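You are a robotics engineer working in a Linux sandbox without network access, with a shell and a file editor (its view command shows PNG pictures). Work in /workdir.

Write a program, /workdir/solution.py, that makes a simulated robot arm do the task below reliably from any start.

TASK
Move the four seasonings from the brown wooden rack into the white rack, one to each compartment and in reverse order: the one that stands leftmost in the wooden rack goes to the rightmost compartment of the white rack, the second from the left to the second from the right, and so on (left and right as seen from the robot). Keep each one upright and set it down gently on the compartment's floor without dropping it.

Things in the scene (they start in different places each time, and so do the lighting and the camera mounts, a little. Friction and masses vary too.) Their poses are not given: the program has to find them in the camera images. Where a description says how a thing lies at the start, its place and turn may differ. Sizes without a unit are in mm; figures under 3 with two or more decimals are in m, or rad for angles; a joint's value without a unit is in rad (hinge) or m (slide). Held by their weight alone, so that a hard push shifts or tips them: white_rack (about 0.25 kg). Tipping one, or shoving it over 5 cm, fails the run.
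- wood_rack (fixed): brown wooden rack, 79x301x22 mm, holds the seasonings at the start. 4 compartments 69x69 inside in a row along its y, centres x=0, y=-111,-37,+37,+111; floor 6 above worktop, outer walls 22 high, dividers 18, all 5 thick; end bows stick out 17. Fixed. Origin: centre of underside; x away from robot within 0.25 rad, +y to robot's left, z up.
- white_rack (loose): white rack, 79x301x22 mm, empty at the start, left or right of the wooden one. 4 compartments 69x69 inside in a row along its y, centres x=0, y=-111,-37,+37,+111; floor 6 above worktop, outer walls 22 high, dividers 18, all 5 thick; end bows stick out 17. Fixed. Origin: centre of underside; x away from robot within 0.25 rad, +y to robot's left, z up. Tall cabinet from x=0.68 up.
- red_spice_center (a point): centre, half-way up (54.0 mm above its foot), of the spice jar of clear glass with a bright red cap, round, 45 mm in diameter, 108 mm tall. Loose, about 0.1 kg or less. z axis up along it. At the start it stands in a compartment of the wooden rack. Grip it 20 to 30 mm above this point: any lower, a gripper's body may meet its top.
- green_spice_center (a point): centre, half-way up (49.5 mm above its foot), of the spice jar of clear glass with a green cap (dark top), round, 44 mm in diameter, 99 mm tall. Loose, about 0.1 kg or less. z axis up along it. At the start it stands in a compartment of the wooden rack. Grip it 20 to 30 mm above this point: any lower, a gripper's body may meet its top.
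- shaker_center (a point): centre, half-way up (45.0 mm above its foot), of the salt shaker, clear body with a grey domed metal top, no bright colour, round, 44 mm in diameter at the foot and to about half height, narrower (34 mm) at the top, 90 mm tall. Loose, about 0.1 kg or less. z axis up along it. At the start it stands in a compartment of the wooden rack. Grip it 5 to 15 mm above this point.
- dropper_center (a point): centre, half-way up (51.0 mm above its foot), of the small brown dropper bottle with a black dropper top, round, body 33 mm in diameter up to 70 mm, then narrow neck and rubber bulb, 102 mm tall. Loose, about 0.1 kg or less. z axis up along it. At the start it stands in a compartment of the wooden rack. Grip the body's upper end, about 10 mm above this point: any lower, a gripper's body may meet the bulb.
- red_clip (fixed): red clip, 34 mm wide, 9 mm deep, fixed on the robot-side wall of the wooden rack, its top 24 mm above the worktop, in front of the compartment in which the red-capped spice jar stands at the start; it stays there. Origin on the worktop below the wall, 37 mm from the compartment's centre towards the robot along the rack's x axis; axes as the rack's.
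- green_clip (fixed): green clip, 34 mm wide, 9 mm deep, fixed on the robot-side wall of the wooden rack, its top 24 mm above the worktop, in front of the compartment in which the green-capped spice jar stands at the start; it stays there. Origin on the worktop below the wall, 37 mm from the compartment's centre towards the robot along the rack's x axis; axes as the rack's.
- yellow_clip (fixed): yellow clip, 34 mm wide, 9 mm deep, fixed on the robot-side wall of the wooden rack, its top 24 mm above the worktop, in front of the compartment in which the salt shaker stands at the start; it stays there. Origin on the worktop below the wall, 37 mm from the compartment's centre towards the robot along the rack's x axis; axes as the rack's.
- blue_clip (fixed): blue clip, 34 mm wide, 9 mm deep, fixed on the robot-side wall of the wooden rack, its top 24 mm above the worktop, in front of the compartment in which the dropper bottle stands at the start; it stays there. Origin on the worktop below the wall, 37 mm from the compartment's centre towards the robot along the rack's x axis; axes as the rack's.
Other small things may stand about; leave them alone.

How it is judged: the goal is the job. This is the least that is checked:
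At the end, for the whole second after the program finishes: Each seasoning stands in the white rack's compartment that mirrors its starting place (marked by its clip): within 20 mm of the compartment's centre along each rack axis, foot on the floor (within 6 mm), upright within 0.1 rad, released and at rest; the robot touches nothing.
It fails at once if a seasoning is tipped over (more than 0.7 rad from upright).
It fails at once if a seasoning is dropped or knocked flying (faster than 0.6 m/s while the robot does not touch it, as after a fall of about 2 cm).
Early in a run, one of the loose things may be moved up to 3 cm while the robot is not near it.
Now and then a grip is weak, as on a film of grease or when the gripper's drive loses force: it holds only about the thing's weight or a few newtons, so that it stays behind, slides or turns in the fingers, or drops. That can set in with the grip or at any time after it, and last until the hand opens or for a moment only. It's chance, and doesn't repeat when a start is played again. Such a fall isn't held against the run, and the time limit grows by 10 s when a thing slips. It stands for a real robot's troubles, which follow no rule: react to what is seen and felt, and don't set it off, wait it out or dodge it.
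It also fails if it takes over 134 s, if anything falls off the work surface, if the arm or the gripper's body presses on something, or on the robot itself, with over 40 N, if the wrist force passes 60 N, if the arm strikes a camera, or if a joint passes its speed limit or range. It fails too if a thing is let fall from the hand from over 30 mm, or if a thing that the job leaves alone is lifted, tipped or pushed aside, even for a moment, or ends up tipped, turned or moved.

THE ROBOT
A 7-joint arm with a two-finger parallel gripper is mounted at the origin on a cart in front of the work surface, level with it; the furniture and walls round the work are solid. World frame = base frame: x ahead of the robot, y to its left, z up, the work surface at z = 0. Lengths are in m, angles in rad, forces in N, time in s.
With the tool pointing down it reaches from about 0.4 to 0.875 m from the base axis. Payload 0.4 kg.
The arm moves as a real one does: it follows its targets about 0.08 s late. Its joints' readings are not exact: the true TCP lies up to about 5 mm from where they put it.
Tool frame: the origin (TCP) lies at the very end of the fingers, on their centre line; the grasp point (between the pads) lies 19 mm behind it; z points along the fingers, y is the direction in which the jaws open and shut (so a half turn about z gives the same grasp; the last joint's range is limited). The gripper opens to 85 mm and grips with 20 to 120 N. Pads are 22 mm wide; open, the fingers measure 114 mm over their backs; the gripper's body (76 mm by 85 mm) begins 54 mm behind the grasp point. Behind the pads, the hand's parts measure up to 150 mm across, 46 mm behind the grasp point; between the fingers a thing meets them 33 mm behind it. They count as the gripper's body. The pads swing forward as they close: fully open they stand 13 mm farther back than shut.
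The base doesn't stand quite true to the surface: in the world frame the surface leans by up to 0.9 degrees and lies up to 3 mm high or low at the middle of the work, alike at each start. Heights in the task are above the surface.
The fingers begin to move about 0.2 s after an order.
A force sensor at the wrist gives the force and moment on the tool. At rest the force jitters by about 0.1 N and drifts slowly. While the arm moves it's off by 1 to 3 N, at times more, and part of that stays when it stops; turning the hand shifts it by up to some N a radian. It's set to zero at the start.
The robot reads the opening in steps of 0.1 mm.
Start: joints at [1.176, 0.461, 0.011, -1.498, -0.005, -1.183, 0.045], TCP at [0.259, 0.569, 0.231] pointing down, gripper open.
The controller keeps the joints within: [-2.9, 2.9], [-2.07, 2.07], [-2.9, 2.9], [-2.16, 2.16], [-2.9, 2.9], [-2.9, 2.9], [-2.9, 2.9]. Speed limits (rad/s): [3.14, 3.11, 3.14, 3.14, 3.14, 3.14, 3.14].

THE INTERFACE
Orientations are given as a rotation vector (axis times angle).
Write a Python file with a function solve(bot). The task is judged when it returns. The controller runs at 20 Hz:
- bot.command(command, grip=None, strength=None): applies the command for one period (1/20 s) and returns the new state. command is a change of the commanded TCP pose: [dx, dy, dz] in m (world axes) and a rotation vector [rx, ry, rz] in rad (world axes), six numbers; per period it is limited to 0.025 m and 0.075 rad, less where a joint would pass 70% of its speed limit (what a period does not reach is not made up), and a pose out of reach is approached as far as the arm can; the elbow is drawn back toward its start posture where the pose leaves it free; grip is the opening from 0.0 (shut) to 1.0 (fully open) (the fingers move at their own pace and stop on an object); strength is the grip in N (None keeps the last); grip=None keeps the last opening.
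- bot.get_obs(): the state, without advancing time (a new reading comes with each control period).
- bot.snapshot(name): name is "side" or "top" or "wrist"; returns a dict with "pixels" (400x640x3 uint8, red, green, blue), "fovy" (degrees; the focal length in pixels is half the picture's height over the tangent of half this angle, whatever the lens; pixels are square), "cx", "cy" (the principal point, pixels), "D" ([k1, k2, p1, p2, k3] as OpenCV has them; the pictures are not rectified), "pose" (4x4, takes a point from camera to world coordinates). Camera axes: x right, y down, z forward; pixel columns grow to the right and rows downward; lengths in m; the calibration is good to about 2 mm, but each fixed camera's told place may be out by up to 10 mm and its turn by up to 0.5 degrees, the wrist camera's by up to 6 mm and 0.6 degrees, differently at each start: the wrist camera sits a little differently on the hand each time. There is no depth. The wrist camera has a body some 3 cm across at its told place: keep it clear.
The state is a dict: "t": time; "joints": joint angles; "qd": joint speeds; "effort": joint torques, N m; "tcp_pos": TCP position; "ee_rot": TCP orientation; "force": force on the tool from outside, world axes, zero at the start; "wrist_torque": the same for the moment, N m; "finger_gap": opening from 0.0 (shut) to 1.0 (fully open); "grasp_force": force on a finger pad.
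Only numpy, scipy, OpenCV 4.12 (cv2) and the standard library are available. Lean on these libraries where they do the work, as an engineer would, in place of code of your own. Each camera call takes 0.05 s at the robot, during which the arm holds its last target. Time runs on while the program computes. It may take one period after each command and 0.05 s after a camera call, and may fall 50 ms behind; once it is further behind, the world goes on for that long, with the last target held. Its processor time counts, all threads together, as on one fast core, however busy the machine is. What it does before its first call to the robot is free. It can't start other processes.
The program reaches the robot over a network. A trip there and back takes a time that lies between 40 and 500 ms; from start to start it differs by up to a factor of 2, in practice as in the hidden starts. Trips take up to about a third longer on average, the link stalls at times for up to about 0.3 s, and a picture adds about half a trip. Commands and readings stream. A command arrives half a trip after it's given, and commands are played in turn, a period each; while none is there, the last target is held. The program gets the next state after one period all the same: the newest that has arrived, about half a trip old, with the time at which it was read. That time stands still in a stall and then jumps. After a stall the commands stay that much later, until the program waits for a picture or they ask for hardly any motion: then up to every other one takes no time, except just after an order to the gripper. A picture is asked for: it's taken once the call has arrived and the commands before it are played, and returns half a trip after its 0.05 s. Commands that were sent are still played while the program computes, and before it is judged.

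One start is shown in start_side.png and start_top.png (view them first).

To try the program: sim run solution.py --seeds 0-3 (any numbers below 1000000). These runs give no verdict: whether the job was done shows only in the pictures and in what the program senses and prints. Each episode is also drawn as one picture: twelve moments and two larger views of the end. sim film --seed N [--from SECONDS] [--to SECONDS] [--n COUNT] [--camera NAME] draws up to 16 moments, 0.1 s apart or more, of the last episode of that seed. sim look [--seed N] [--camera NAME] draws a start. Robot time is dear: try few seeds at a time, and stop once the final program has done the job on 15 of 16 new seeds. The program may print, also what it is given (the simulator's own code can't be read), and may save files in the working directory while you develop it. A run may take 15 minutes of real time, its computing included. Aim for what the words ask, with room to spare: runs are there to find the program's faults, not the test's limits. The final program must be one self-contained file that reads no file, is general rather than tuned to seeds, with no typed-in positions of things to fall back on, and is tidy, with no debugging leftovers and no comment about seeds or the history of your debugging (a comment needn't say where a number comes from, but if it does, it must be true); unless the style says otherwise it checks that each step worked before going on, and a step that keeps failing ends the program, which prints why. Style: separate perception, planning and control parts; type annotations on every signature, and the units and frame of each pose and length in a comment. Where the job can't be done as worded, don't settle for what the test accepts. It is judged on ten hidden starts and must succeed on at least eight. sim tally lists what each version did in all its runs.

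View /workdir/start_side.png

View /workdir/start_top.png

```bash
cd /workdir; ls -la; sim --help; sim run --help; sim look --help; sim film --help; nproc; python3 -V
```

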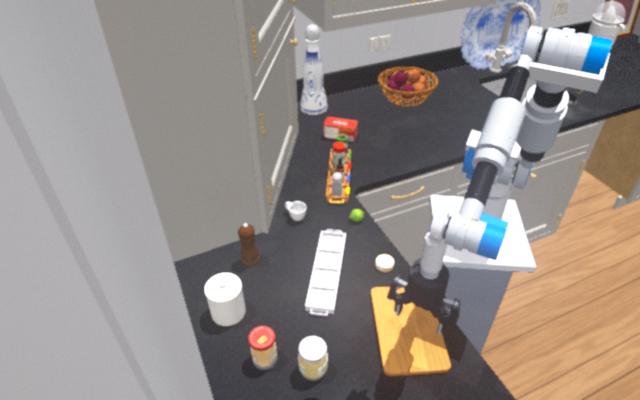

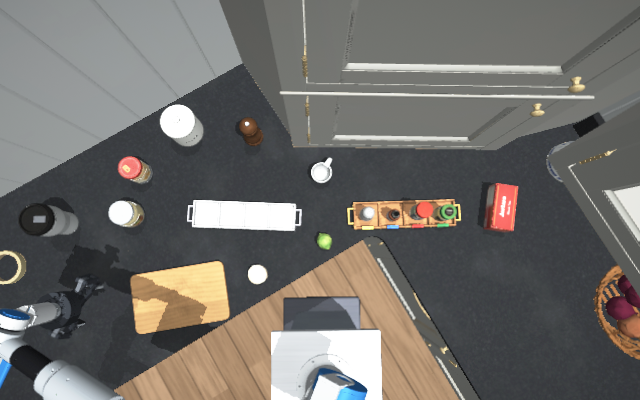

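```text
total 676
drwxr-xr-x  3 agent agent   4096 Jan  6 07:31 .
drwxr-xr-x 23 root  root    4096 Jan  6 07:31 ..
drwxr-xr-x  2 agent agent   4096 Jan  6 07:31 pics
-rw-r--r--  1 agent agent 379664 Jan  1  1970 start_side.png
-rw-r--r--  1 agent agent 295782 Jan  1  1970 start_top.png
usage: sim [-h] {run,look,film,tally} ...

positional arguments:
  {run,look,film,tally}

options:
  -h, --help            show this help message and exit
usage: sim run [-h] [--seeds SEEDS] [--film] program

positional arguments:
  program

options:
  -h, --help     show this help message and exit
  --seeds SEEDS
  --film
usage: sim look [-h] [--seed SEED] [--camera CAMERA]

options:
  -h, --help       show this help message and exit
  --seed SEED
  --camera CAMERA
usage: sim film [-h] [--seed SEED] [--from START] [--to STOP] [--n N]
                [--camera CAMERA]

options:
  -h, --help       show this help message and exit
  --seed SEED
  --from START
  --to STOP
  --n N
  --camera CAMERA
4
Python 3.13.15
```

```bash
cd /workdir; for s in 1 2 3; do sim look --seed $s; done; sim look --seed 1 --camera wrist; ls pics; sim tally; python3 -c "import cv2,scipy,numpy;print(cv2.__version__,scipy.__version__,numpy.__version__)"; python3 -c "import matplotlib"
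```

```text
picture: /workdir/pics/look_1.png
picture: /workdir/pics/look_2.png
picture: /workdir/pics/look_3.png
picture: /workdir/pics/look_4.png
look_1.png
look_2.png
look_3.png
look_4.png
no runs yet
4.12.0 1.16.1 2.3.5
Traceback (most recent call last):
  File "<string>", line 1, in <module>
    import matplotlib
ModuleNotFoundError: No module named 'matplotlib'
```

View /workdir/pics/look_1.png

View /workdir/pics/look_2.png

View /workdir/pics/look_3.png

View /workdir/pics/look_4.png

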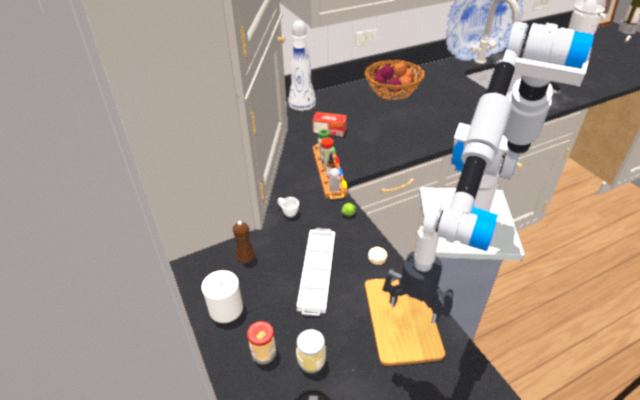

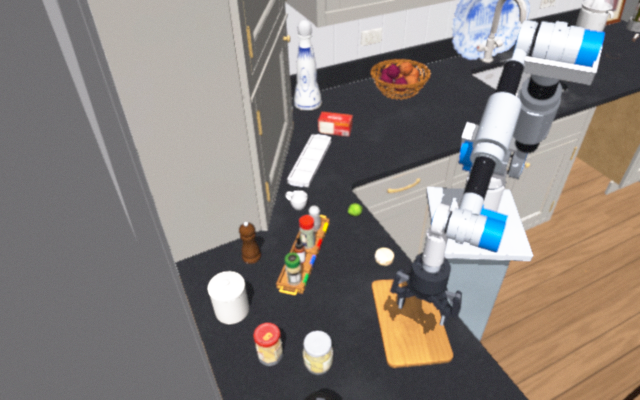

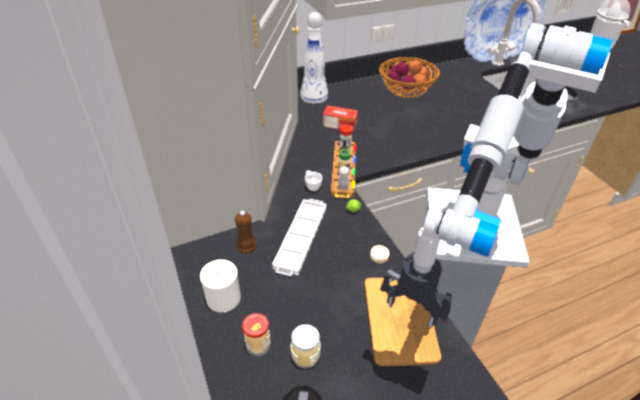

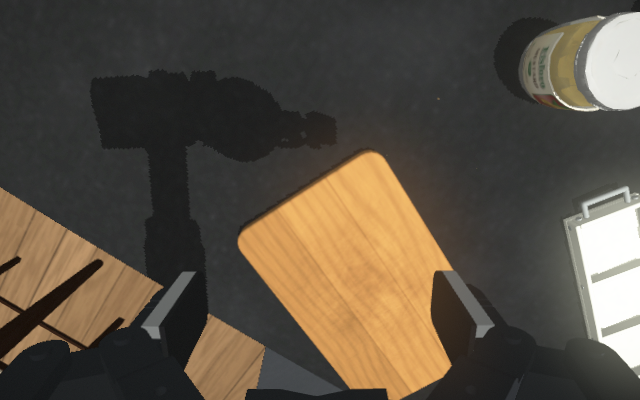

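```bash
cd /workdir; mkdir -p data; cat > probe0.py <<'E'
import numpy as np, pickle, time, os
def solve(bot):
    o=bot.get_obs(); d={'obs':o}
    for n in ('top','side','wrist'):
        d[n]=bot.snapshot(n); print(n,bot.get_obs()['t'],{k:(np.round(v,4).tolist() if k!='pixels' else 0) for k,v in d[n].items()})
    print(o)
    pickle.dump(d,open('data/p0_%d.pkl'%int(time.time()*1000),'wb'))
E
time sim run probe0.py --seeds 0-3; ls data pics
```

```text
seed 0: ran (1.7 s)
  peaks (forces smoothed over 0.04 s; joint_speed as a share of its limit): {'wrist_N': 0.02, 'joint_speed': 0.0}
  printed:
    top 0.1083 {'pixels': 0, 'fovy': 46.6659, 'cx': 320.8718, 'cy': 200.7808, 'D': [0.0182, 0.0, 0.0, 0.0, 0.0], 'pose': [[-0.0002, -0.9928, 0.1196, 0.3611], [-1.0, 0.0004, 0.0014, 0.0332], [-0.0015, -0.1196, -0.9928, 1.3744], [0.0, 0.0, 0.0, 1.0]]}
    side 0.2417 {'pixels': 0, 'fovy': 45.9584, 'cx': 323.0612, 'cy': 200.9087, 'D': [-0.0352, 0.0, 0.0, 0.0, 0.0], 'pose': [[-0.9974, -0.0348, 0.0625, 0.3975], [-0.07, 0.6562, -0.7514, 1.1786], [-0.0148, -0.7538, -0.6569, 1.0864], [0.0, 0.0, 0.0, 1.0]]}
    wrist 0.375 {'pixels': 0, 'fovy': 55.1418, 'cx': 323.0169, 'cy': 200.137, 'D': [-0.0512, 0.0, 0.0, 0.0, 0.0], 'pose': [[0.9101, -0.3974, -0.1175, 0.2874], [-0.4144, -0.8727, -0.2581, 0.6349], [0.0, 0.2836, -0.9589, 0.3728], [0.0, 0.0, 0.0, 1.0]]}
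    {'t': 0.0, 'joints': array([ 1.17618864,  0.46117895,  0.0115875 , -1.49912646, -0.00541496,
           -1.18280454,  0.04500959]), 'qd': array([-0.00380701, -0.00156411, -0.00326786,  0.00044468,  0.00186575,
            0.00468909,  0.00063707]), 'effort': array([ 1.82090166e-01, -3.39149906e+01, -9.84965627e-01,  1.03839747e+01,
           -4.12011936e-01, -1.81219770e-02,  5.09369704e-03]), 'tcp_pos': array([0.25849961, 0.56857236, 0.2305366 ]), 'ee_rot': array([ 2.64089128e+00,  1.70019159e+00, -2.03619292e-03]), 'force': array([0., 0., 0.]), 'wrist_torque': array([-0.00216594, -0.00140101, -0.00325792]), 'grasp_force': 0.0, 'finger_gap': 1.0005386416861828}
seed 1: ran (1.63 s)
  peaks (forces smoothed over 0.04 s; joint_speed as a share of its limit): {'wrist_N': 0.02, 'joint_speed': 0.0}
  printed:
    top 0.0917 {'pixels': 0, 'fovy': 46.6659, 'cx': 320.8718, 'cy': 200.7808, 'D': [0.0182, 0.0, 0.0, 0.0, 0.0], 'pose': [[-0.0191, -0.9953, 0.0954, 0.356], [-0.9998, 0.0191, -0.0009, 0.024], [-0.0009, -0.0954, -0.9954, 1.3667], [0.0, 0.0, 0.0, 1.0]]}
    side 0.2083 {'pixels': 0, 'fovy': 45.9584, 'cx': 323.0612, 'cy': 200.9087, 'D': [-0.0352, 0.0, 0.0, 0.0, 0.0], 'pose': [[-0.9985, -0.0268, 0.0485, 0.4151], [-0.054, 0.6629, -0.7467, 1.1831], [-0.0122, -0.7482, -0.6633, 1.1103], [0.0, 0.0, 0.0, 1.0]]}
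    wrist 0.3167 {'pixels': 0, 'fovy': 55.1418, 'cx': 323.0169, 'cy': 200.137, 'D': [-0.0512, 0.0, 0.0, 0.0, 0.0], 'pose': [[0.9101, -0.3974, -0.1175, 0.2874], [-0.4144, -0.8727, -0.2581, 0.6349], [0.0, 0.2836, -0.9589, 0.3728], [0.0, 0.0, 0.0, 1.0]]}
    {'t': 0.0, 'joints': array([ 1.17619482,  0.46118461,  0.01157888, -1.49913262, -0.00541321,
           -1.18278819,  0.04499737]), 'qd': array([-0.00323945, -0.00012271,  0.00413708,  0.00380234,  0.00235294,
            0.001743  ,  0.00174903]), 'effort': array([ 1.82833675e-01, -3.39094582e+01, -9.82305996e-01,  1.03905604e+01,
           -4.07083736e-01, -1.59971442e-02,  5.00707439e-03]), 'tcp_pos': array([0.25850059, 0.56857317, 0.23053082]), 'ee_rot': array([ 2.64088347e+00,  1.70020532e+00, -2.02851265e-03]), 'force': array([0., 0., 0.]), 'wrist_torque': array([ 0.00321494, -0.00735564,  0.00217624]), 'grasp_force': 0.0, 'finger_gap': 1.0005386416861828}
seed 2: ran (1.64 s)
  peaks (forces smoothed over 0.04 s; joint_speed as a share of its limit): {'wrist_N': 0.02, 'joint_speed': 0.0}
  printed:
    top 0.1 {'pixels': 0, 'fovy': 46.6659, 'cx': 320.8718, 'cy': 200.7808, 'D': [0.0182, 0.0, 0.0, 0.0, 0.0], 'pose': [[-0.0299, -0.9925, 0.1182, 0.3455], [-0.9995, 0.0309, 0.0068, 0.0145], [-0.0104, -0.1179, -0.993, 1.3999], [0.0, 0.0, 0.0, 1.0]]}
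    side 0.2083 {'pixels': 0, 'fovy': 45.9584, 'cx': 323.0612, 'cy': 200.9087, 'D': [-0.0352, 0.0, 0.0, 0.0, 0.0], 'pose': [[-0.9973, -0.0227, 0.0691, 0.4213], [-0.0665, 0.6695, -0.7398, 1.1805], [-0.0295, -0.7424, -0.6693, 1.1061], [0.0, 0.0, 0.0, 1.0]]}
    wrist 0.325 {'pixels': 0, 'fovy': 55.1418, 'cx': 323.0169, 'cy': 200.137, 'D': [-0.0512, 0.0, 0.0, 0.0, 0.0], 'pose': [[0.9101, -0.3974, -0.1175, 0.2874], [-0.4144, -0.8727, -0.2581, 0.635], [0.0, 0.2836, -0.9589, 0.3728], [0.0, 0.0, 0.0, 1.0]]}
    {'t': 0.0, 'joints': array([ 1.17620315,  0.46118483,  0.01158285, -1.49912704, -0.00541994,
           -1.18278323,  0.04500149]), 'qd': array([ 0.00249369,  0.00142586,  0.00227248, -0.00238487,  0.00187382,
           -0.00023739,  0.00054927]), 'effort': array([ 1.81990360e-01, -3.39145363e+01, -9.90574619e-01,  1.03839144e+01,
           -4.10496273e-01, -1.77465003e-02, -8.90478369e-04]), 'tcp_pos': array([0.25849717, 0.5685797 , 0.23053307]), 'ee_rot': array([ 2.64087669e+00,  1.70022017e+00, -2.01119206e-03]), 'force': array([0., 0., 0.]), 'wrist_torque': array([ 0.00080967,  0.00422411, -0.00230061]), 'grasp_force': 0.0, 'finger_gap': 1.0005386416861828}
seed 3: ran (1.66 s)
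  peaks (forces smoothed over 0.04 s; joint_speed as a share of its limit): {'wrist_N': 0.02, 'joint_speed': 0.0}
  printed:
    top 0.0917 {'pixels': 0, 'fovy': 46.6659, 'cx': 320.8718, 'cy': 200.7808, 'D': [0.0182, 0.0, 0.0, 0.0, 0.0], 'pose': [[-0.0123, -0.9946, 0.1029, 0.3604], [-0.9999, 0.0127, 0.0034, 0.0143], [-0.0047, -0.1028, -0.9947, 1.3941], [0.0, 0.0, 0.0, 1.0]]}
    side 0.2167 {'pixels': 0, 'fovy': 45.9584, 'cx': 323.0612, 'cy': 200.9087, 'D': [-0.0352, 0.0, 0.0, 0.0, 0.0], 'pose': [[-0.9941, -0.0805, 0.0725, 0.3969], [-0.1077, 0.6624, -0.7414, 1.1798], [0.0116, -0.7448, -0.6672, 1.1033], [0.0, 0.0, 0.0, 1.0]]}
    wrist 0.3333 {'pixels': 0, 'fovy': 55.1418, 'cx': 323.0169, 'cy': 200.137, 'D': [-0.0512, 0.0, 0.0, 0.0, 0.0], 'pose': [[0.9101, -0.3974, -0.1175, 0.2874], [-0.4144, -0.8727, -0.2581, 0.6349], [0.0, 0.2836, -0.9589, 0.3728], [0.0, 0.0, 0.0, 1.0]]}
    {'t': 0.0, 'joints': array([ 1.17619715,  0.46118371,  0.01157668, -1.49912774, -0.00540489,
           -1.18279144,  0.04500344]), 'qd': array([ 4.67736316e-04,  2.19187338e-03, -8.19415458e-04, -1.48119183e-03,
           -6.56861991e-06, -3.56463740e-03,  4.31282279e-05]), 'effort': array([ 1.87607197e-01, -3.39121738e+01, -9.87686209e-01,  1.03788619e+01,
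           -4.10640106e-01, -1.45353510e-02,  6.16171188e-03]), 'tcp_pos': array([0.2584987 , 0.56857508, 0.23053317]), 'ee_rot': array([ 2.64089684e+00,  1.70019732e+00, -2.03138850e-03]), 'force': array([0., 0., 0.]), 'wrist_torque': array([-0.00213969, -0.00297455, -0.0045486 ]), 'grasp_force': 0.0, 'finger_gap': 1.0005386416861828}
4 run
data:
p0_1799220741344.pkl
p0_1799220741755.pkl
p0_1799220742783.pkl
p0_1799220742823.pkl

pics:
look_1.png
look_2.png
look_3.png
look_4.png

real	0m7.030s
user	0m0.031s
sys	0m0.004s
```

```bash
cd /workdir; cat > v0.py <<'E'
import pickle,glob,cv2,numpy as np
from scipy.spatial.transform import Rotation as R
ims=[]
for f in sorted(glob.glob('data/p0_*')):
    d=pickle.load(open(f,'rb'))
    ims.append(cv2.resize(d['top']['pixels'][120:300,150:520,::-1],None,fx=2.6,fy=2.6,interpolation=cv2.INTER_CUBIC))
    T=np.eye(4);T[:3,:3]=R.from_rotvec(d['obs']['ee_rot']).as_matrix();T[:3,3]=d['obs']['tcp_pos']
np.set_printoptions(precision=4,suppress=True)
print(T, np.linalg.inv(T)@d['wrist']['pose'])
cv2.imwrite('pics/v.png',np.vstack([np.hstack(ims[:2]),np.hstack(ims[2:])]))
E
python3 v0.py
```

View /workdir/pics/v.png

```text
[[ 0.4139  0.9103 -0.0007  0.2585]
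 [ 0.9103 -0.4139 -0.0013  0.5686]
 [-0.0015 -0.0001 -1.      0.2305]
 [ 0.      0.      0.      1.    ]] [[-0.0005 -0.9594 -0.2822  0.0722]
 [ 1.     -0.0005 -0.     -0.0011]
 [-0.0001 -0.2822  0.9594 -0.1423]
 [ 0.      0.      0.      1.    ]]
```

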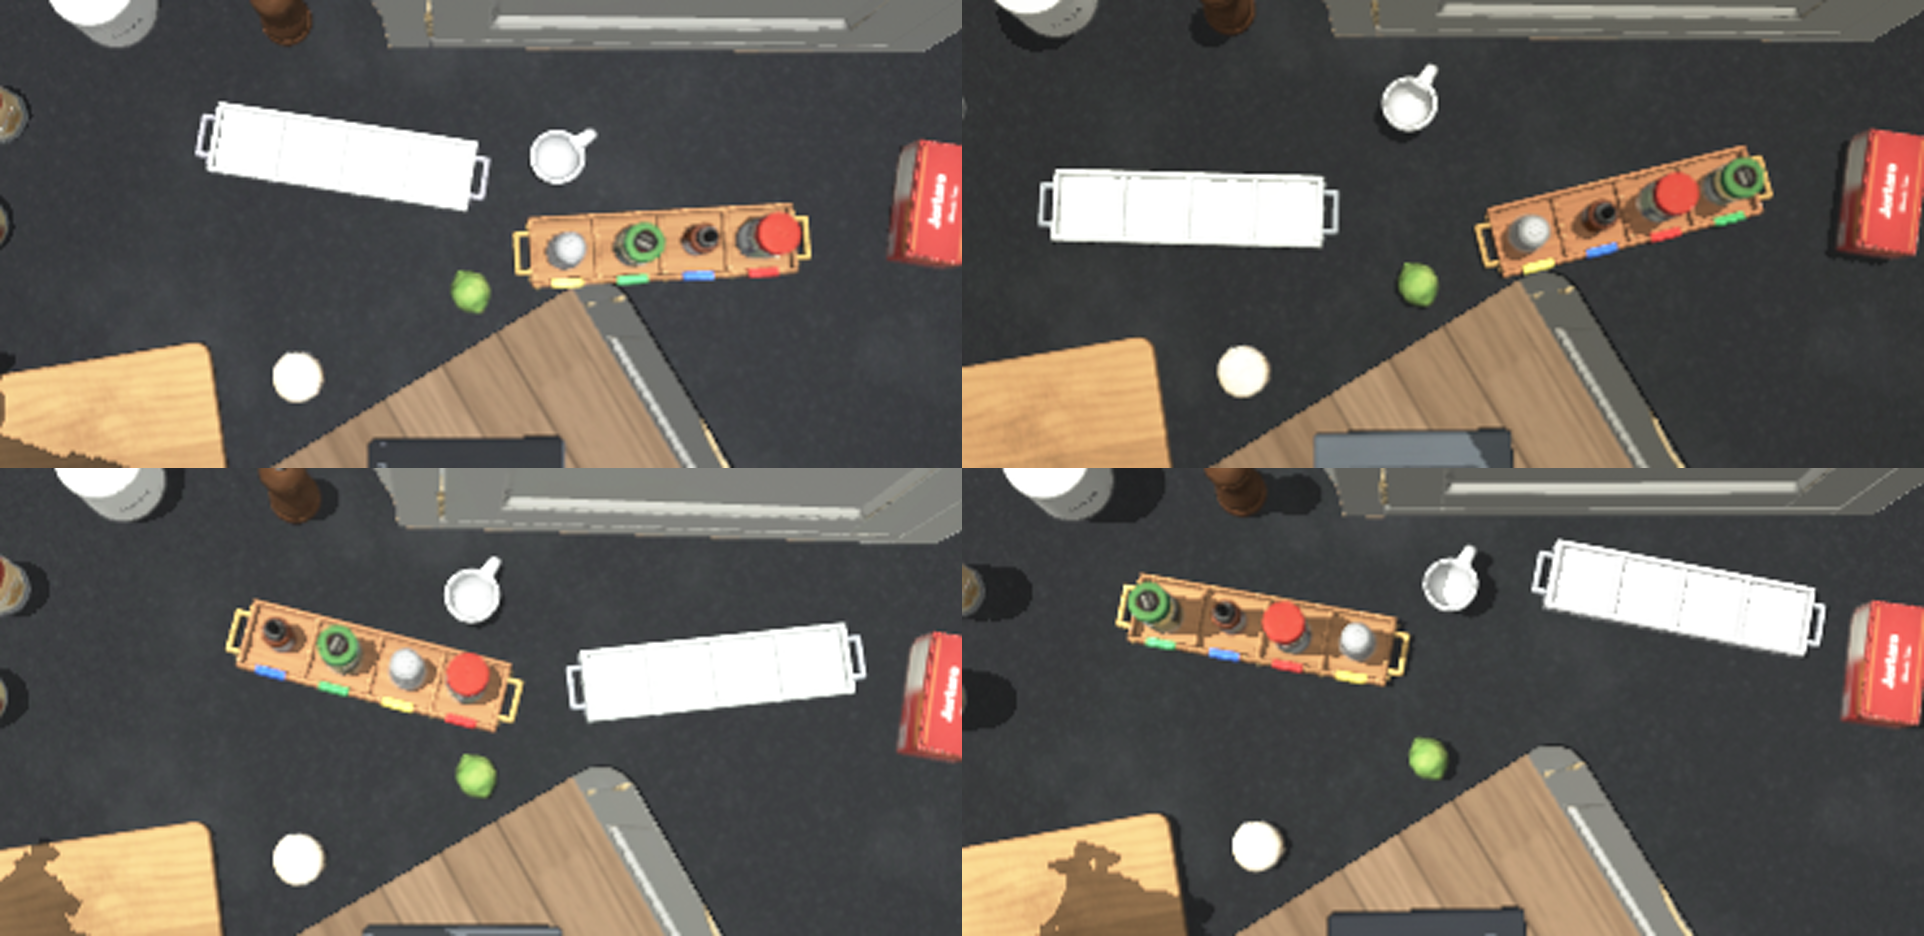

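```bash
cd /workdir; cat > base.py <<'E'
import numpy as np, cv2, pickle, time
from scipy.spatial.transform import Rotation as R
def K_of(s):
    f=200/np.tan(np.radians(s['fovy'])/2); return np.array([[f,0,s['cx']],[0,f,s['cy']],[0,0,1]])
def project(s,P,pose=None):
    T=s['pose'] if pose is None else pose
    T=np.asarray(T);c=(P-T[:3,3])@T[:3,:3]; n=c[...,:2]/c[...,2:]; r2=(n**2).sum(-1,keepdims=True)
    K=K_of(s); return n*(1+s['D'][0]*r2)*K[0,0]+K[:2,2]
def coarse(s):
    res=0.004; xs=np.arange(0.3,0.8,res); ys=np.arange(-0.65,0.65,res)
    X,Y=np.meshgrid(xs,ys,indexing='ij'); uv=project(s,np.stack([X,Y,0*X+0.02],-1)).astype('f4')
    im=cv2.remap(s['pixels'],uv[...,0],uv[...,1],cv2.INTER_LINEAR)
    h,sa,v=cv2.split(cv2.cvtColor(im,cv2.COLOR_RGB2HSV))
    out={}
    for name,m in (('white',(sa<50)&(v>170)),('wood',(h>4)&(h<25)&(sa>80)&(v>70))):
        best=(-9,)
        for yaw in np.arange(-.33,.34,.03):
            a,b=np.meshgrid(np.arange(-25,26)*res,np.arange(-50,51)*res,indexing='ij')
            u=np.abs(a*np.cos(yaw)+b*np.sin(yaw)); w=np.abs(-a*np.sin(yaw)+b*np.cos(yaw))
            ins=(u<.0395)&(w<.1505); ring=(u<.056)&(w<.167)&~ins
            sc=cv2.filter2D(m.astype('f4'),-1,(ins/ins.sum()-ring/ring.sum()).astype('f4'))
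            i,j=np.unravel_index(sc.argmax(),sc.shape)
            if sc[i,j]>best[0]: best=(sc[i,j],xs[i],ys[j],yaw)
        out[name]=best
    return out
def down(yaw): return R.from_euler('z',yaw)*R.from_euler('x',np.pi)
class Arm:
    def __init__(s,bot):
        s.bot=bot; o=bot.get_obs(); s.p=np.array(o['tcp_pos']); s.r=R.from_rotvec(o['ee_rot']); s.log=[]; s.snaps=[]
    def step(s,p,r,**k):
        o=s.bot.command(np.r_[p-s.p,(r*s.r.inv()).as_rotvec()],**k); s.p=np.array(p); s.r=r; s.log.append((s.p,o)); return o
    def move(s,p,r=None,v=.3,w=1.2):
        r=s.r if r is None else r; p=np.array(p,float); p0,r0=s.p,s.r; d=(r*r0.inv()).as_rotvec(); L=np.linalg.norm(p-p0)
        n=int(np.ceil(20*max(1.57*L/v,1.57*np.linalg.norm(d)/w,np.sqrt(5*L/1.0),.1)))
        for i in range(1,n+1):
            a=(1-np.cos(np.pi*i/n))/2; s.step(p0+a*(p-p0),R.from_rotvec(a*d)*r0)
    def wait(s,t,**k):
        for i in range(int(t*20)): o=s.step(s.p,s.r,**k)
        return o
    def snap(s,tag,n='wrist'):
        s.wait(.3); d=s.bot.snapshot(n); d['obs']=s.wait(.05); d['tag']=tag; d['cmd']=s.p; s.snaps.append(d); return d
E
python3 - <<'E'
import glob,pickle
from base import *
for f in sorted(glob.glob('/workdir/data/p0_*')):
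    t=time.time();print(coarse(pickle.load(open(f,'rb'))['top']),time.time()-t)
E
cat base.py > probe1.py; cat >> probe1.py <<'E'
def solve(bot):
    a=Arm(bot); top=a.snap('top','top'); c=coarse(top); print(c); a.snap('start')
    for name in sorted(c,key=lambda n:-c[n][2]):
        _,x,y,yaw=c[name]
        a.move([x-.06,y,.22],down(yaw)); a.snap(name+'0')
        a.move([x,y+.04,.24],down(yaw-np.pi/2)); a.snap(name+'-')
        a.move([x,y-.04,.24],down(yaw+np.pi/2)); a.snap(name+'+')
    _,x,y,yaw=c['wood']
    for k in (-.111,-.037,.037,.111):
        k-=.05
        a.move([x-k*np.sin(yaw),y+k*np.cos(yaw),.15]); a.snap('jar')
    a.wait(1,grip=0.); a.snap('shut')
    pickle.dump((c,a.snaps,a.log),open('data/p1_%d.pkl'%int(time.time()*1000),'wb'))
E
sim run probe1.py --seeds 0-2
```

```text
{'white': (np.float32(0.8743822), np.float64(0.5680000000000003), np.float64(0.13800000000000068), np.float64(-0.18000000000000016)), 'wood': (np.float32(0.6517285), np.float64(0.3), np.float64(0.42200000000000093), np.float64(-0.1500000000000002))} 0.11860108375549316
{'white': (np.float32(0.8789215), np.float64(0.49200000000000016), np.float64(0.2700000000000008), np.float64(-0.060000000000000275)), 'wood': (np.float32(0.6400552), np.float64(0.3), np.float64(0.42600000000000093), np.float64(-0.030000000000000304))} 0.11024904251098633
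{'white': (np.float32(0.8631646), np.float64(0.5320000000000003), np.float64(-0.2739999999999997), np.float64(0.11999999999999955)), 'wood': (np.float32(0.6591122), np.float64(0.308), np.float64(0.43400000000000094), np.float64(0.14999999999999952))} 0.1077280044555664
{'white': (np.float32(0.8579621), np.float64(0.5960000000000003), np.float64(-0.2939999999999997), np.float64(-0.21000000000000013)), 'wood': (np.float32(0.6614976), np.float64(0.308), np.float64(0.43800000000000094), np.float64(0.14999999999999952))} 0.1068418025970459
seed 0: stopped at 8.13 s: the arm or the gripper's body pressed on something with over 40 N (8.13 s)
  peaks (forces smoothed over 0.04 s; joint_speed as a share of its limit): {'wrist_N': 48.52, 'joint_speed': 0.71}
  printed:
    {'white': (np.float32(0.8631646), np.float64(0.5320000000000003), np.float64(-0.2739999999999997), np.float64(0.11999999999999955)), 'wood': (np.float32(0.6584388), np.float64(0.308), np.float64(0.43400000000000094), np.float64(0.14999999999999952))}
seed 1: ran (27.63 s)
  peaks (forces smoothed over 0.04 s; joint_speed as a share of its limit): {'wrist_N': 1.34, 'joint_speed': 0.38}
  printed:
    {'white': (np.float32(0.8802701), np.float64(0.49200000000000016), np.float64(0.2700000000000008), np.float64(-0.060000000000000275)), 'wood': (np.float32(0.6400552), np.float64(0.3), np.float64(0.42600000000000093), np.float64(-0.030000000000000304))}
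seed 2: stopped at 8.06 s: the arm or the gripper's body pressed on something with over 40 N (8.06 s)
  peaks (forces smoothed over 0.04 s; joint_speed as a share of its limit): {'wrist_N': 38.42, 'joint_speed': 0.71}
  printed:
    {'white': (np.float32(0.8579621), np.float64(0.5960000000000003), np.float64(-0.2939999999999997), np.float64(-0.21000000000000013)), 'wood': (np.float32(0.6606511), np.float64(0.308), np.float64(0.43800000000000094), np.float64(0.14999999999999952))}
seed 0 drawn, picture: /workdir/pics/film_7_0.png
seed 1 drawn, picture: /workdir/pics/film_7_1.png
seed 2 drawn, picture: /workdir/pics/film_7_2.png
3 run
```

View /workdir/pics/film_7_0.png

```bash
cd /workdir; cat > v1.py <<'E'
import pickle,glob,cv2,numpy as np,sys
c,sn,log=pickle.load(open(sorted(glob.glob('data/p1_*'))[int(sys.argv[1])],'rb'))
np.set_printoptions(precision=4,suppress=True,linewidth=200)
ims=[]
for s in sn[1:]:
    im=s['pixels'][:,:,::-1].copy(); cv2.putText(im,s['tag'],(5,20),0,.7,(0,255,0),2); ims.append(im)
    print(s['tag'],s['cmd'],s['obs']['tcp_pos']-s['cmd'],s['obs']['joints'],s['obs']['force'])
while len(ims)%3: ims.append(0*ims[0])
cv2.imwrite('pics/v.png',np.vstack([np.hstack(ims[i:i+3]) for i in range(0,len(ims),3)]))
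E
python3 v1.py 0
```

View /workdir/pics/v.png

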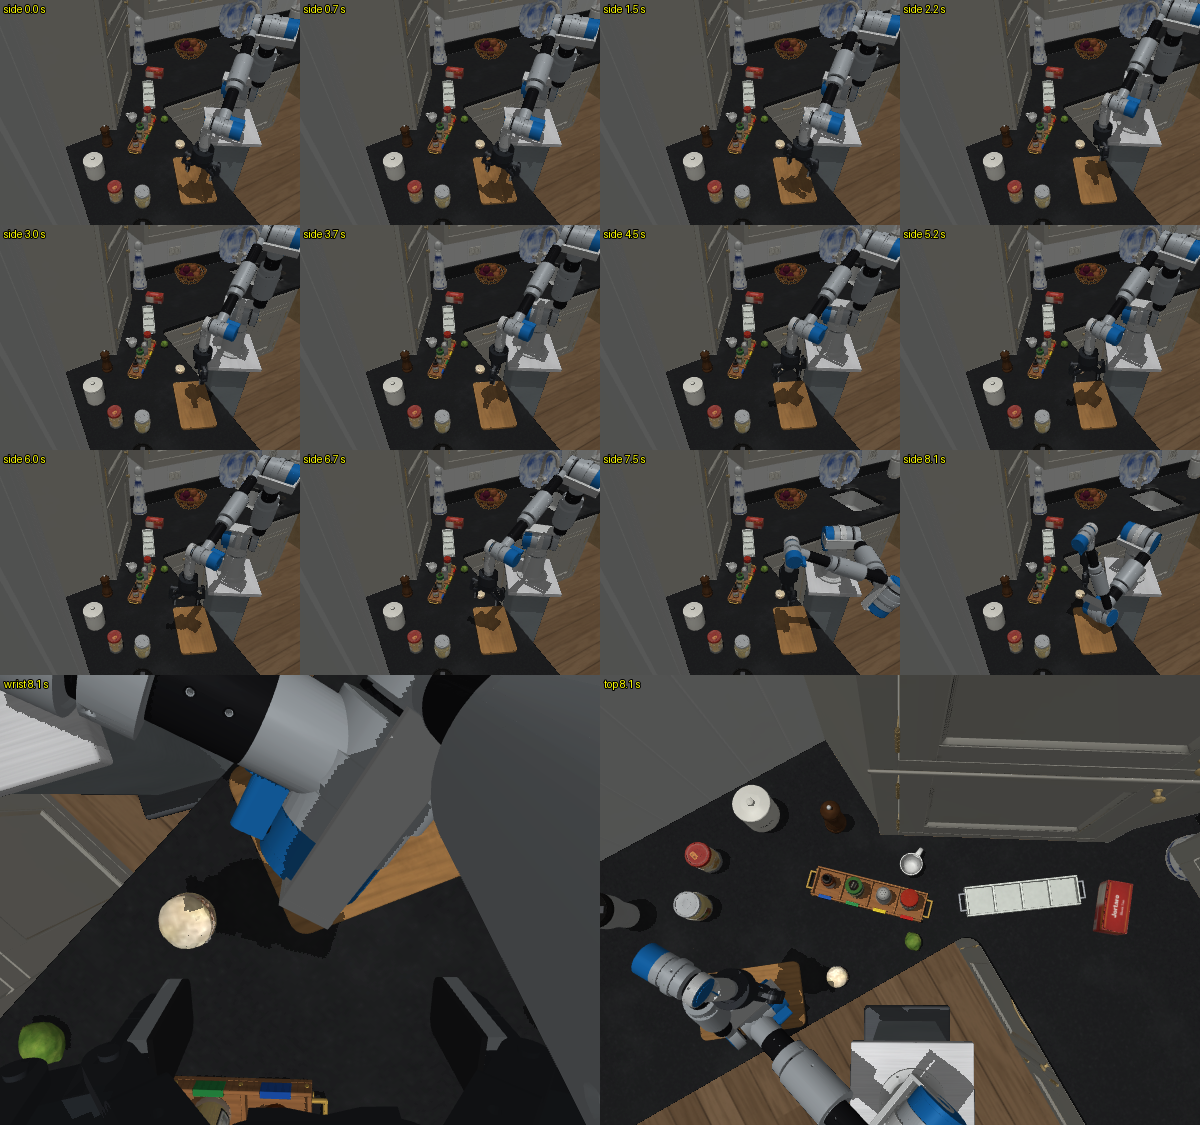

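```text
start [0.2585 0.5686 0.2305] [ 0. -0.  0.] [ 1.1762  0.4612  0.0116 -1.4991 -0.0054 -1.1828  0.045 ] [ 0.0208 -0.1017  0.0464]
wood0 [0.24  0.426 0.22 ] [-0.0002  0.0006  0.0008] [ 1.2966  0.2548 -0.2162 -1.8309  0.0608 -1.0617  1.0876] [-1.0457  0.3289  0.0426]
wood- [0.3   0.466 0.24 ] [0.0005 0.0011 0.0007] [ 1.2582  0.3798 -0.2758 -1.6251  0.1101 -1.1532  2.5573] [-1.0672  0.9501  0.2593]
wood+ [0.3   0.386 0.24 ] [-0.0007 -0.0009  0.0009] [ 0.9272  0.1821  0.039  -1.8558 -0.0074 -1.103  -0.5717] [ 0.1957  0.2888 -0.098 ]
white0 [0.432 0.27  0.22 ] [0.0013 0.0011 0.0002] [ 0.7964  0.3    -0.2253 -1.7758  0.0741 -1.0733  0.6066] [-0.8859  0.2536  0.4391]
white- [0.492 0.31  0.24 ] [0.0009 0.001  0.0003] [ 0.8046  0.4324 -0.2678 -1.5518  0.1192 -1.1751  2.145 ] [-1.091   1.0577 -0.1847]
white+ [0.492 0.23  0.24 ] [-0.0005 -0.0001  0.0022] [ 0.3955  0.2752  0.1076 -1.7326 -0.0317 -1.1325 -0.9982] [ 0.2757 -0.0001 -0.1907]
jar [0.2952 0.2651 0.15  ] [0.0006 0.0004 0.0011] [ 0.868   0.1446 -0.0792 -2.1485  0.0166 -0.847  -0.7306] [0.4244 0.4057 0.1326]
jar [0.2974 0.339  0.15  ] [-0.0001  0.0003  0.0001] [ 0.9492  0.2414 -0.0474 -2.0283  0.0147 -0.8725 -0.6178] [0.4359 0.5284 0.4629]
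jar [0.2996 0.413  0.15  ] [-0.0005  0.0007  0.0002] [ 1.0127  0.3421 -0.0225 -1.8868  0.0101 -0.9128 -0.5268] [ 0.5547  0.1996 -0.1168]
jar [0.3018 0.487  0.15  ] [-0.0005  0.0008  0.0002] [ 1.0598  0.4476  0.0014 -1.7262  0.0004 -0.9675 -0.4503] [ 0.3469  0.3727 -0.1058]
shut [0.3018 0.487  0.15  ] [0.0003 0.0005 0.0015] [ 1.0693  0.4476 -0.0126 -1.7237  0.0073 -0.9677 -0.4565] [ 0.4576  0.4489 -0.0714]
```

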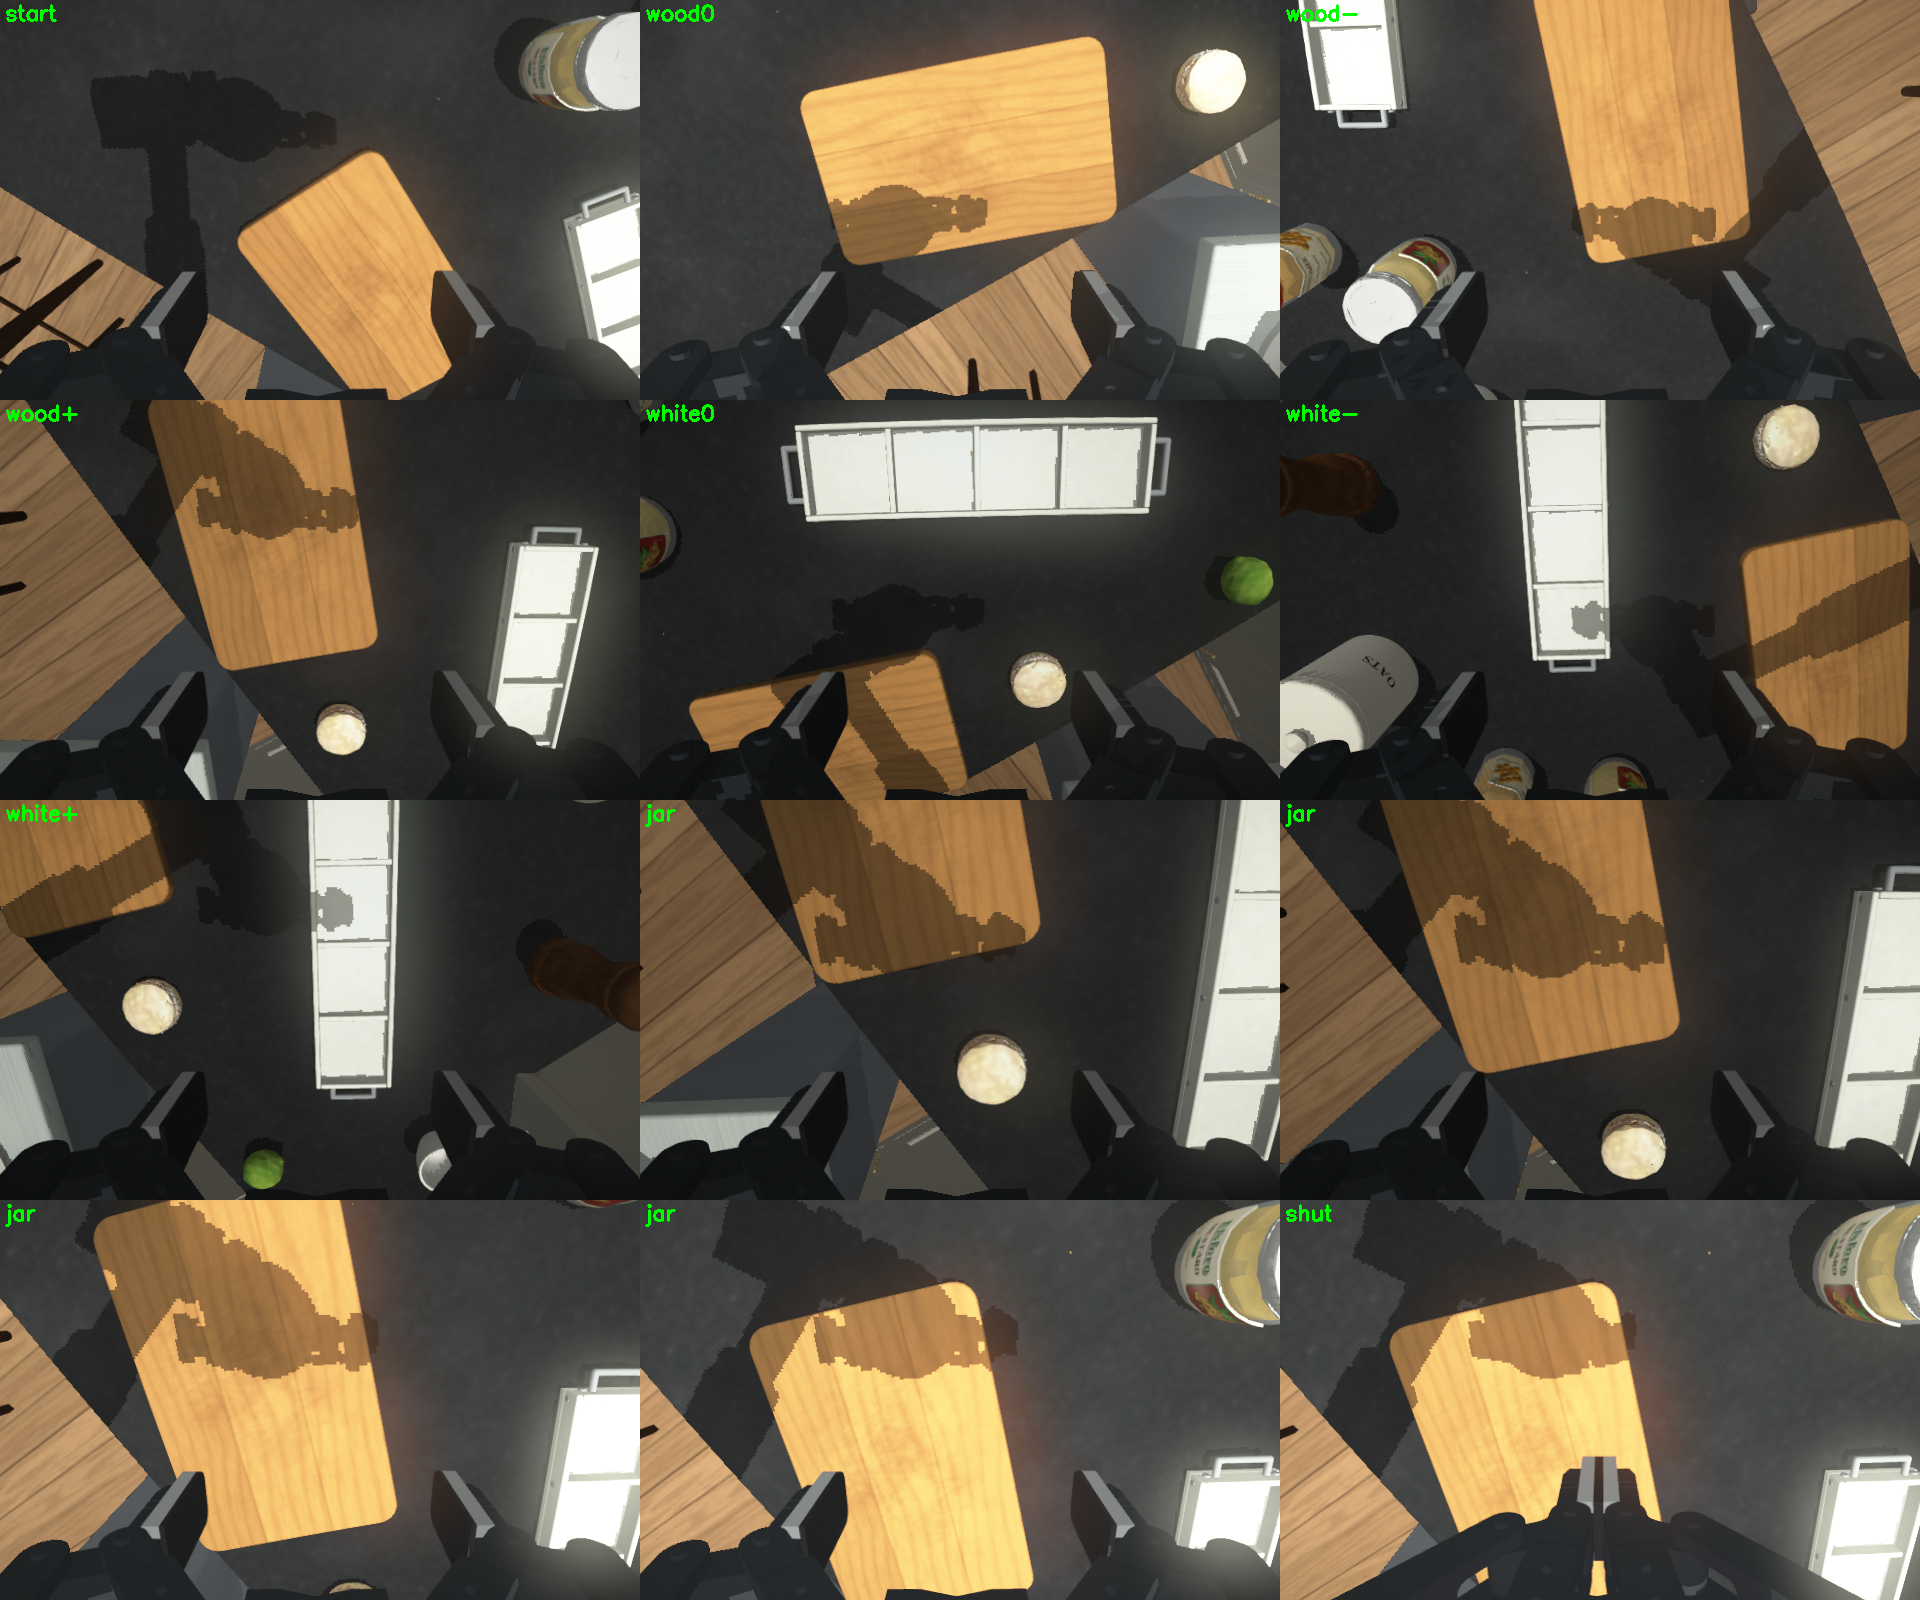

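```bash
cd /workdir; python3 - <<'E'
s=open('base.py').read()
a=s.index("            ins=(u<.0395)"); b=s.index("            i,j=np.unravel")
s=s[:a]+'''            su=a*np.cos(yaw)+b*np.sin(yaw)
            F=lambda k: cv2.filter2D(m.astype('f4'),-1,(k/k.sum()).astype('f4'))
            ins=(u<.0395)&(w<.1505); ring=(u<.056)&(w<.167)&~ins
            sc=F(ins)-F(ring)-np.maximum(F(ring&(su>.04)),F(ring&(su<-.04)))
'''+s[b:]
s=s.replace("(h>4)&(h<25)&(sa>80)&(v>70)","(sa>80)&(v>70)")
s=s.replace("def move(s,p,r=None,v=.3,w=1.2):","def move(s,p,r=None,v=.3,w=1.2,via=None):")
s=s.replace("d=(r*r0.inv()).as_rotvec(); L=","d=(r*r0.inv()).as_rotvec(); assert np.linalg.norm(d)<2.9; L=")
open('base.py','w').write(s)
import glob,pickle
from base import *
for f in sorted(glob.glob('/workdir/data/p0_*')):
    print({k:np.round(v,3) for k,v in coarse(pickle.load(open(f,'rb'))['top']).items()})
E
for s in $(seq 10 25); do sim look --seed $s --camera wrist; done; for s in $(seq 10 21); do sim look --seed $s --camera top; done
```

```text
{'white': array([ 0.815,  0.568,  0.138, -0.18 ]), 'wood': array([ 0.518,  0.46 , -0.234,  0.03 ])}
{'white': array([ 0.8  ,  0.492,  0.266, -0.06 ]), 'wood': array([ 0.522,  0.476, -0.202,  0.21 ])}
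{'white': array([ 0.785,  0.532, -0.266,  0.12 ]), 'wood': array([ 0.512,  0.54 ,  0.118, -0.24 ])}
{'white': array([ 0.78 ,  0.596, -0.29 , -0.21 ]), 'wood': array([ 0.504,  0.568,  0.17 , -0.21 ])}
picture: /workdir/pics/look_5.png
picture: /workdir/pics/look_6.png
picture: /workdir/pics/look_7.png
picture: /workdir/pics/look_8.png
picture: /workdir/pics/look_9.png
picture: /workdir/pics/look_10.png
picture: /workdir/pics/look_11.png
picture: /workdir/pics/look_12.png
picture: /workdir/pics/look_13.png
picture: /workdir/pics/look_14.png
picture: /workdir/pics/look_15.png
picture: /workdir/pics/look_16.png
picture: /workdir/pics/look_17.png
picture: /workdir/pics/look_18.png
picture: /workdir/pics/look_19.png
picture: /workdir/pics/look_20.png
picture: /workdir/pics/look_21.png
picture: /workdir/pics/look_22.png
picture: /workdir/pics/look_23.png
picture: /workdir/pics/look_24.png
picture: /workdir/pics/look_25.png
picture: /workdir/pics/look_26.png
picture: /workdir/pics/look_27.png
picture: /workdir/pics/look_28.png
picture: /workdir/pics/look_29.png
picture: /workdir/pics/look_30.png
picture: /workdir/pics/look_31.png
picture: /workdir/pics/look_32.png
```

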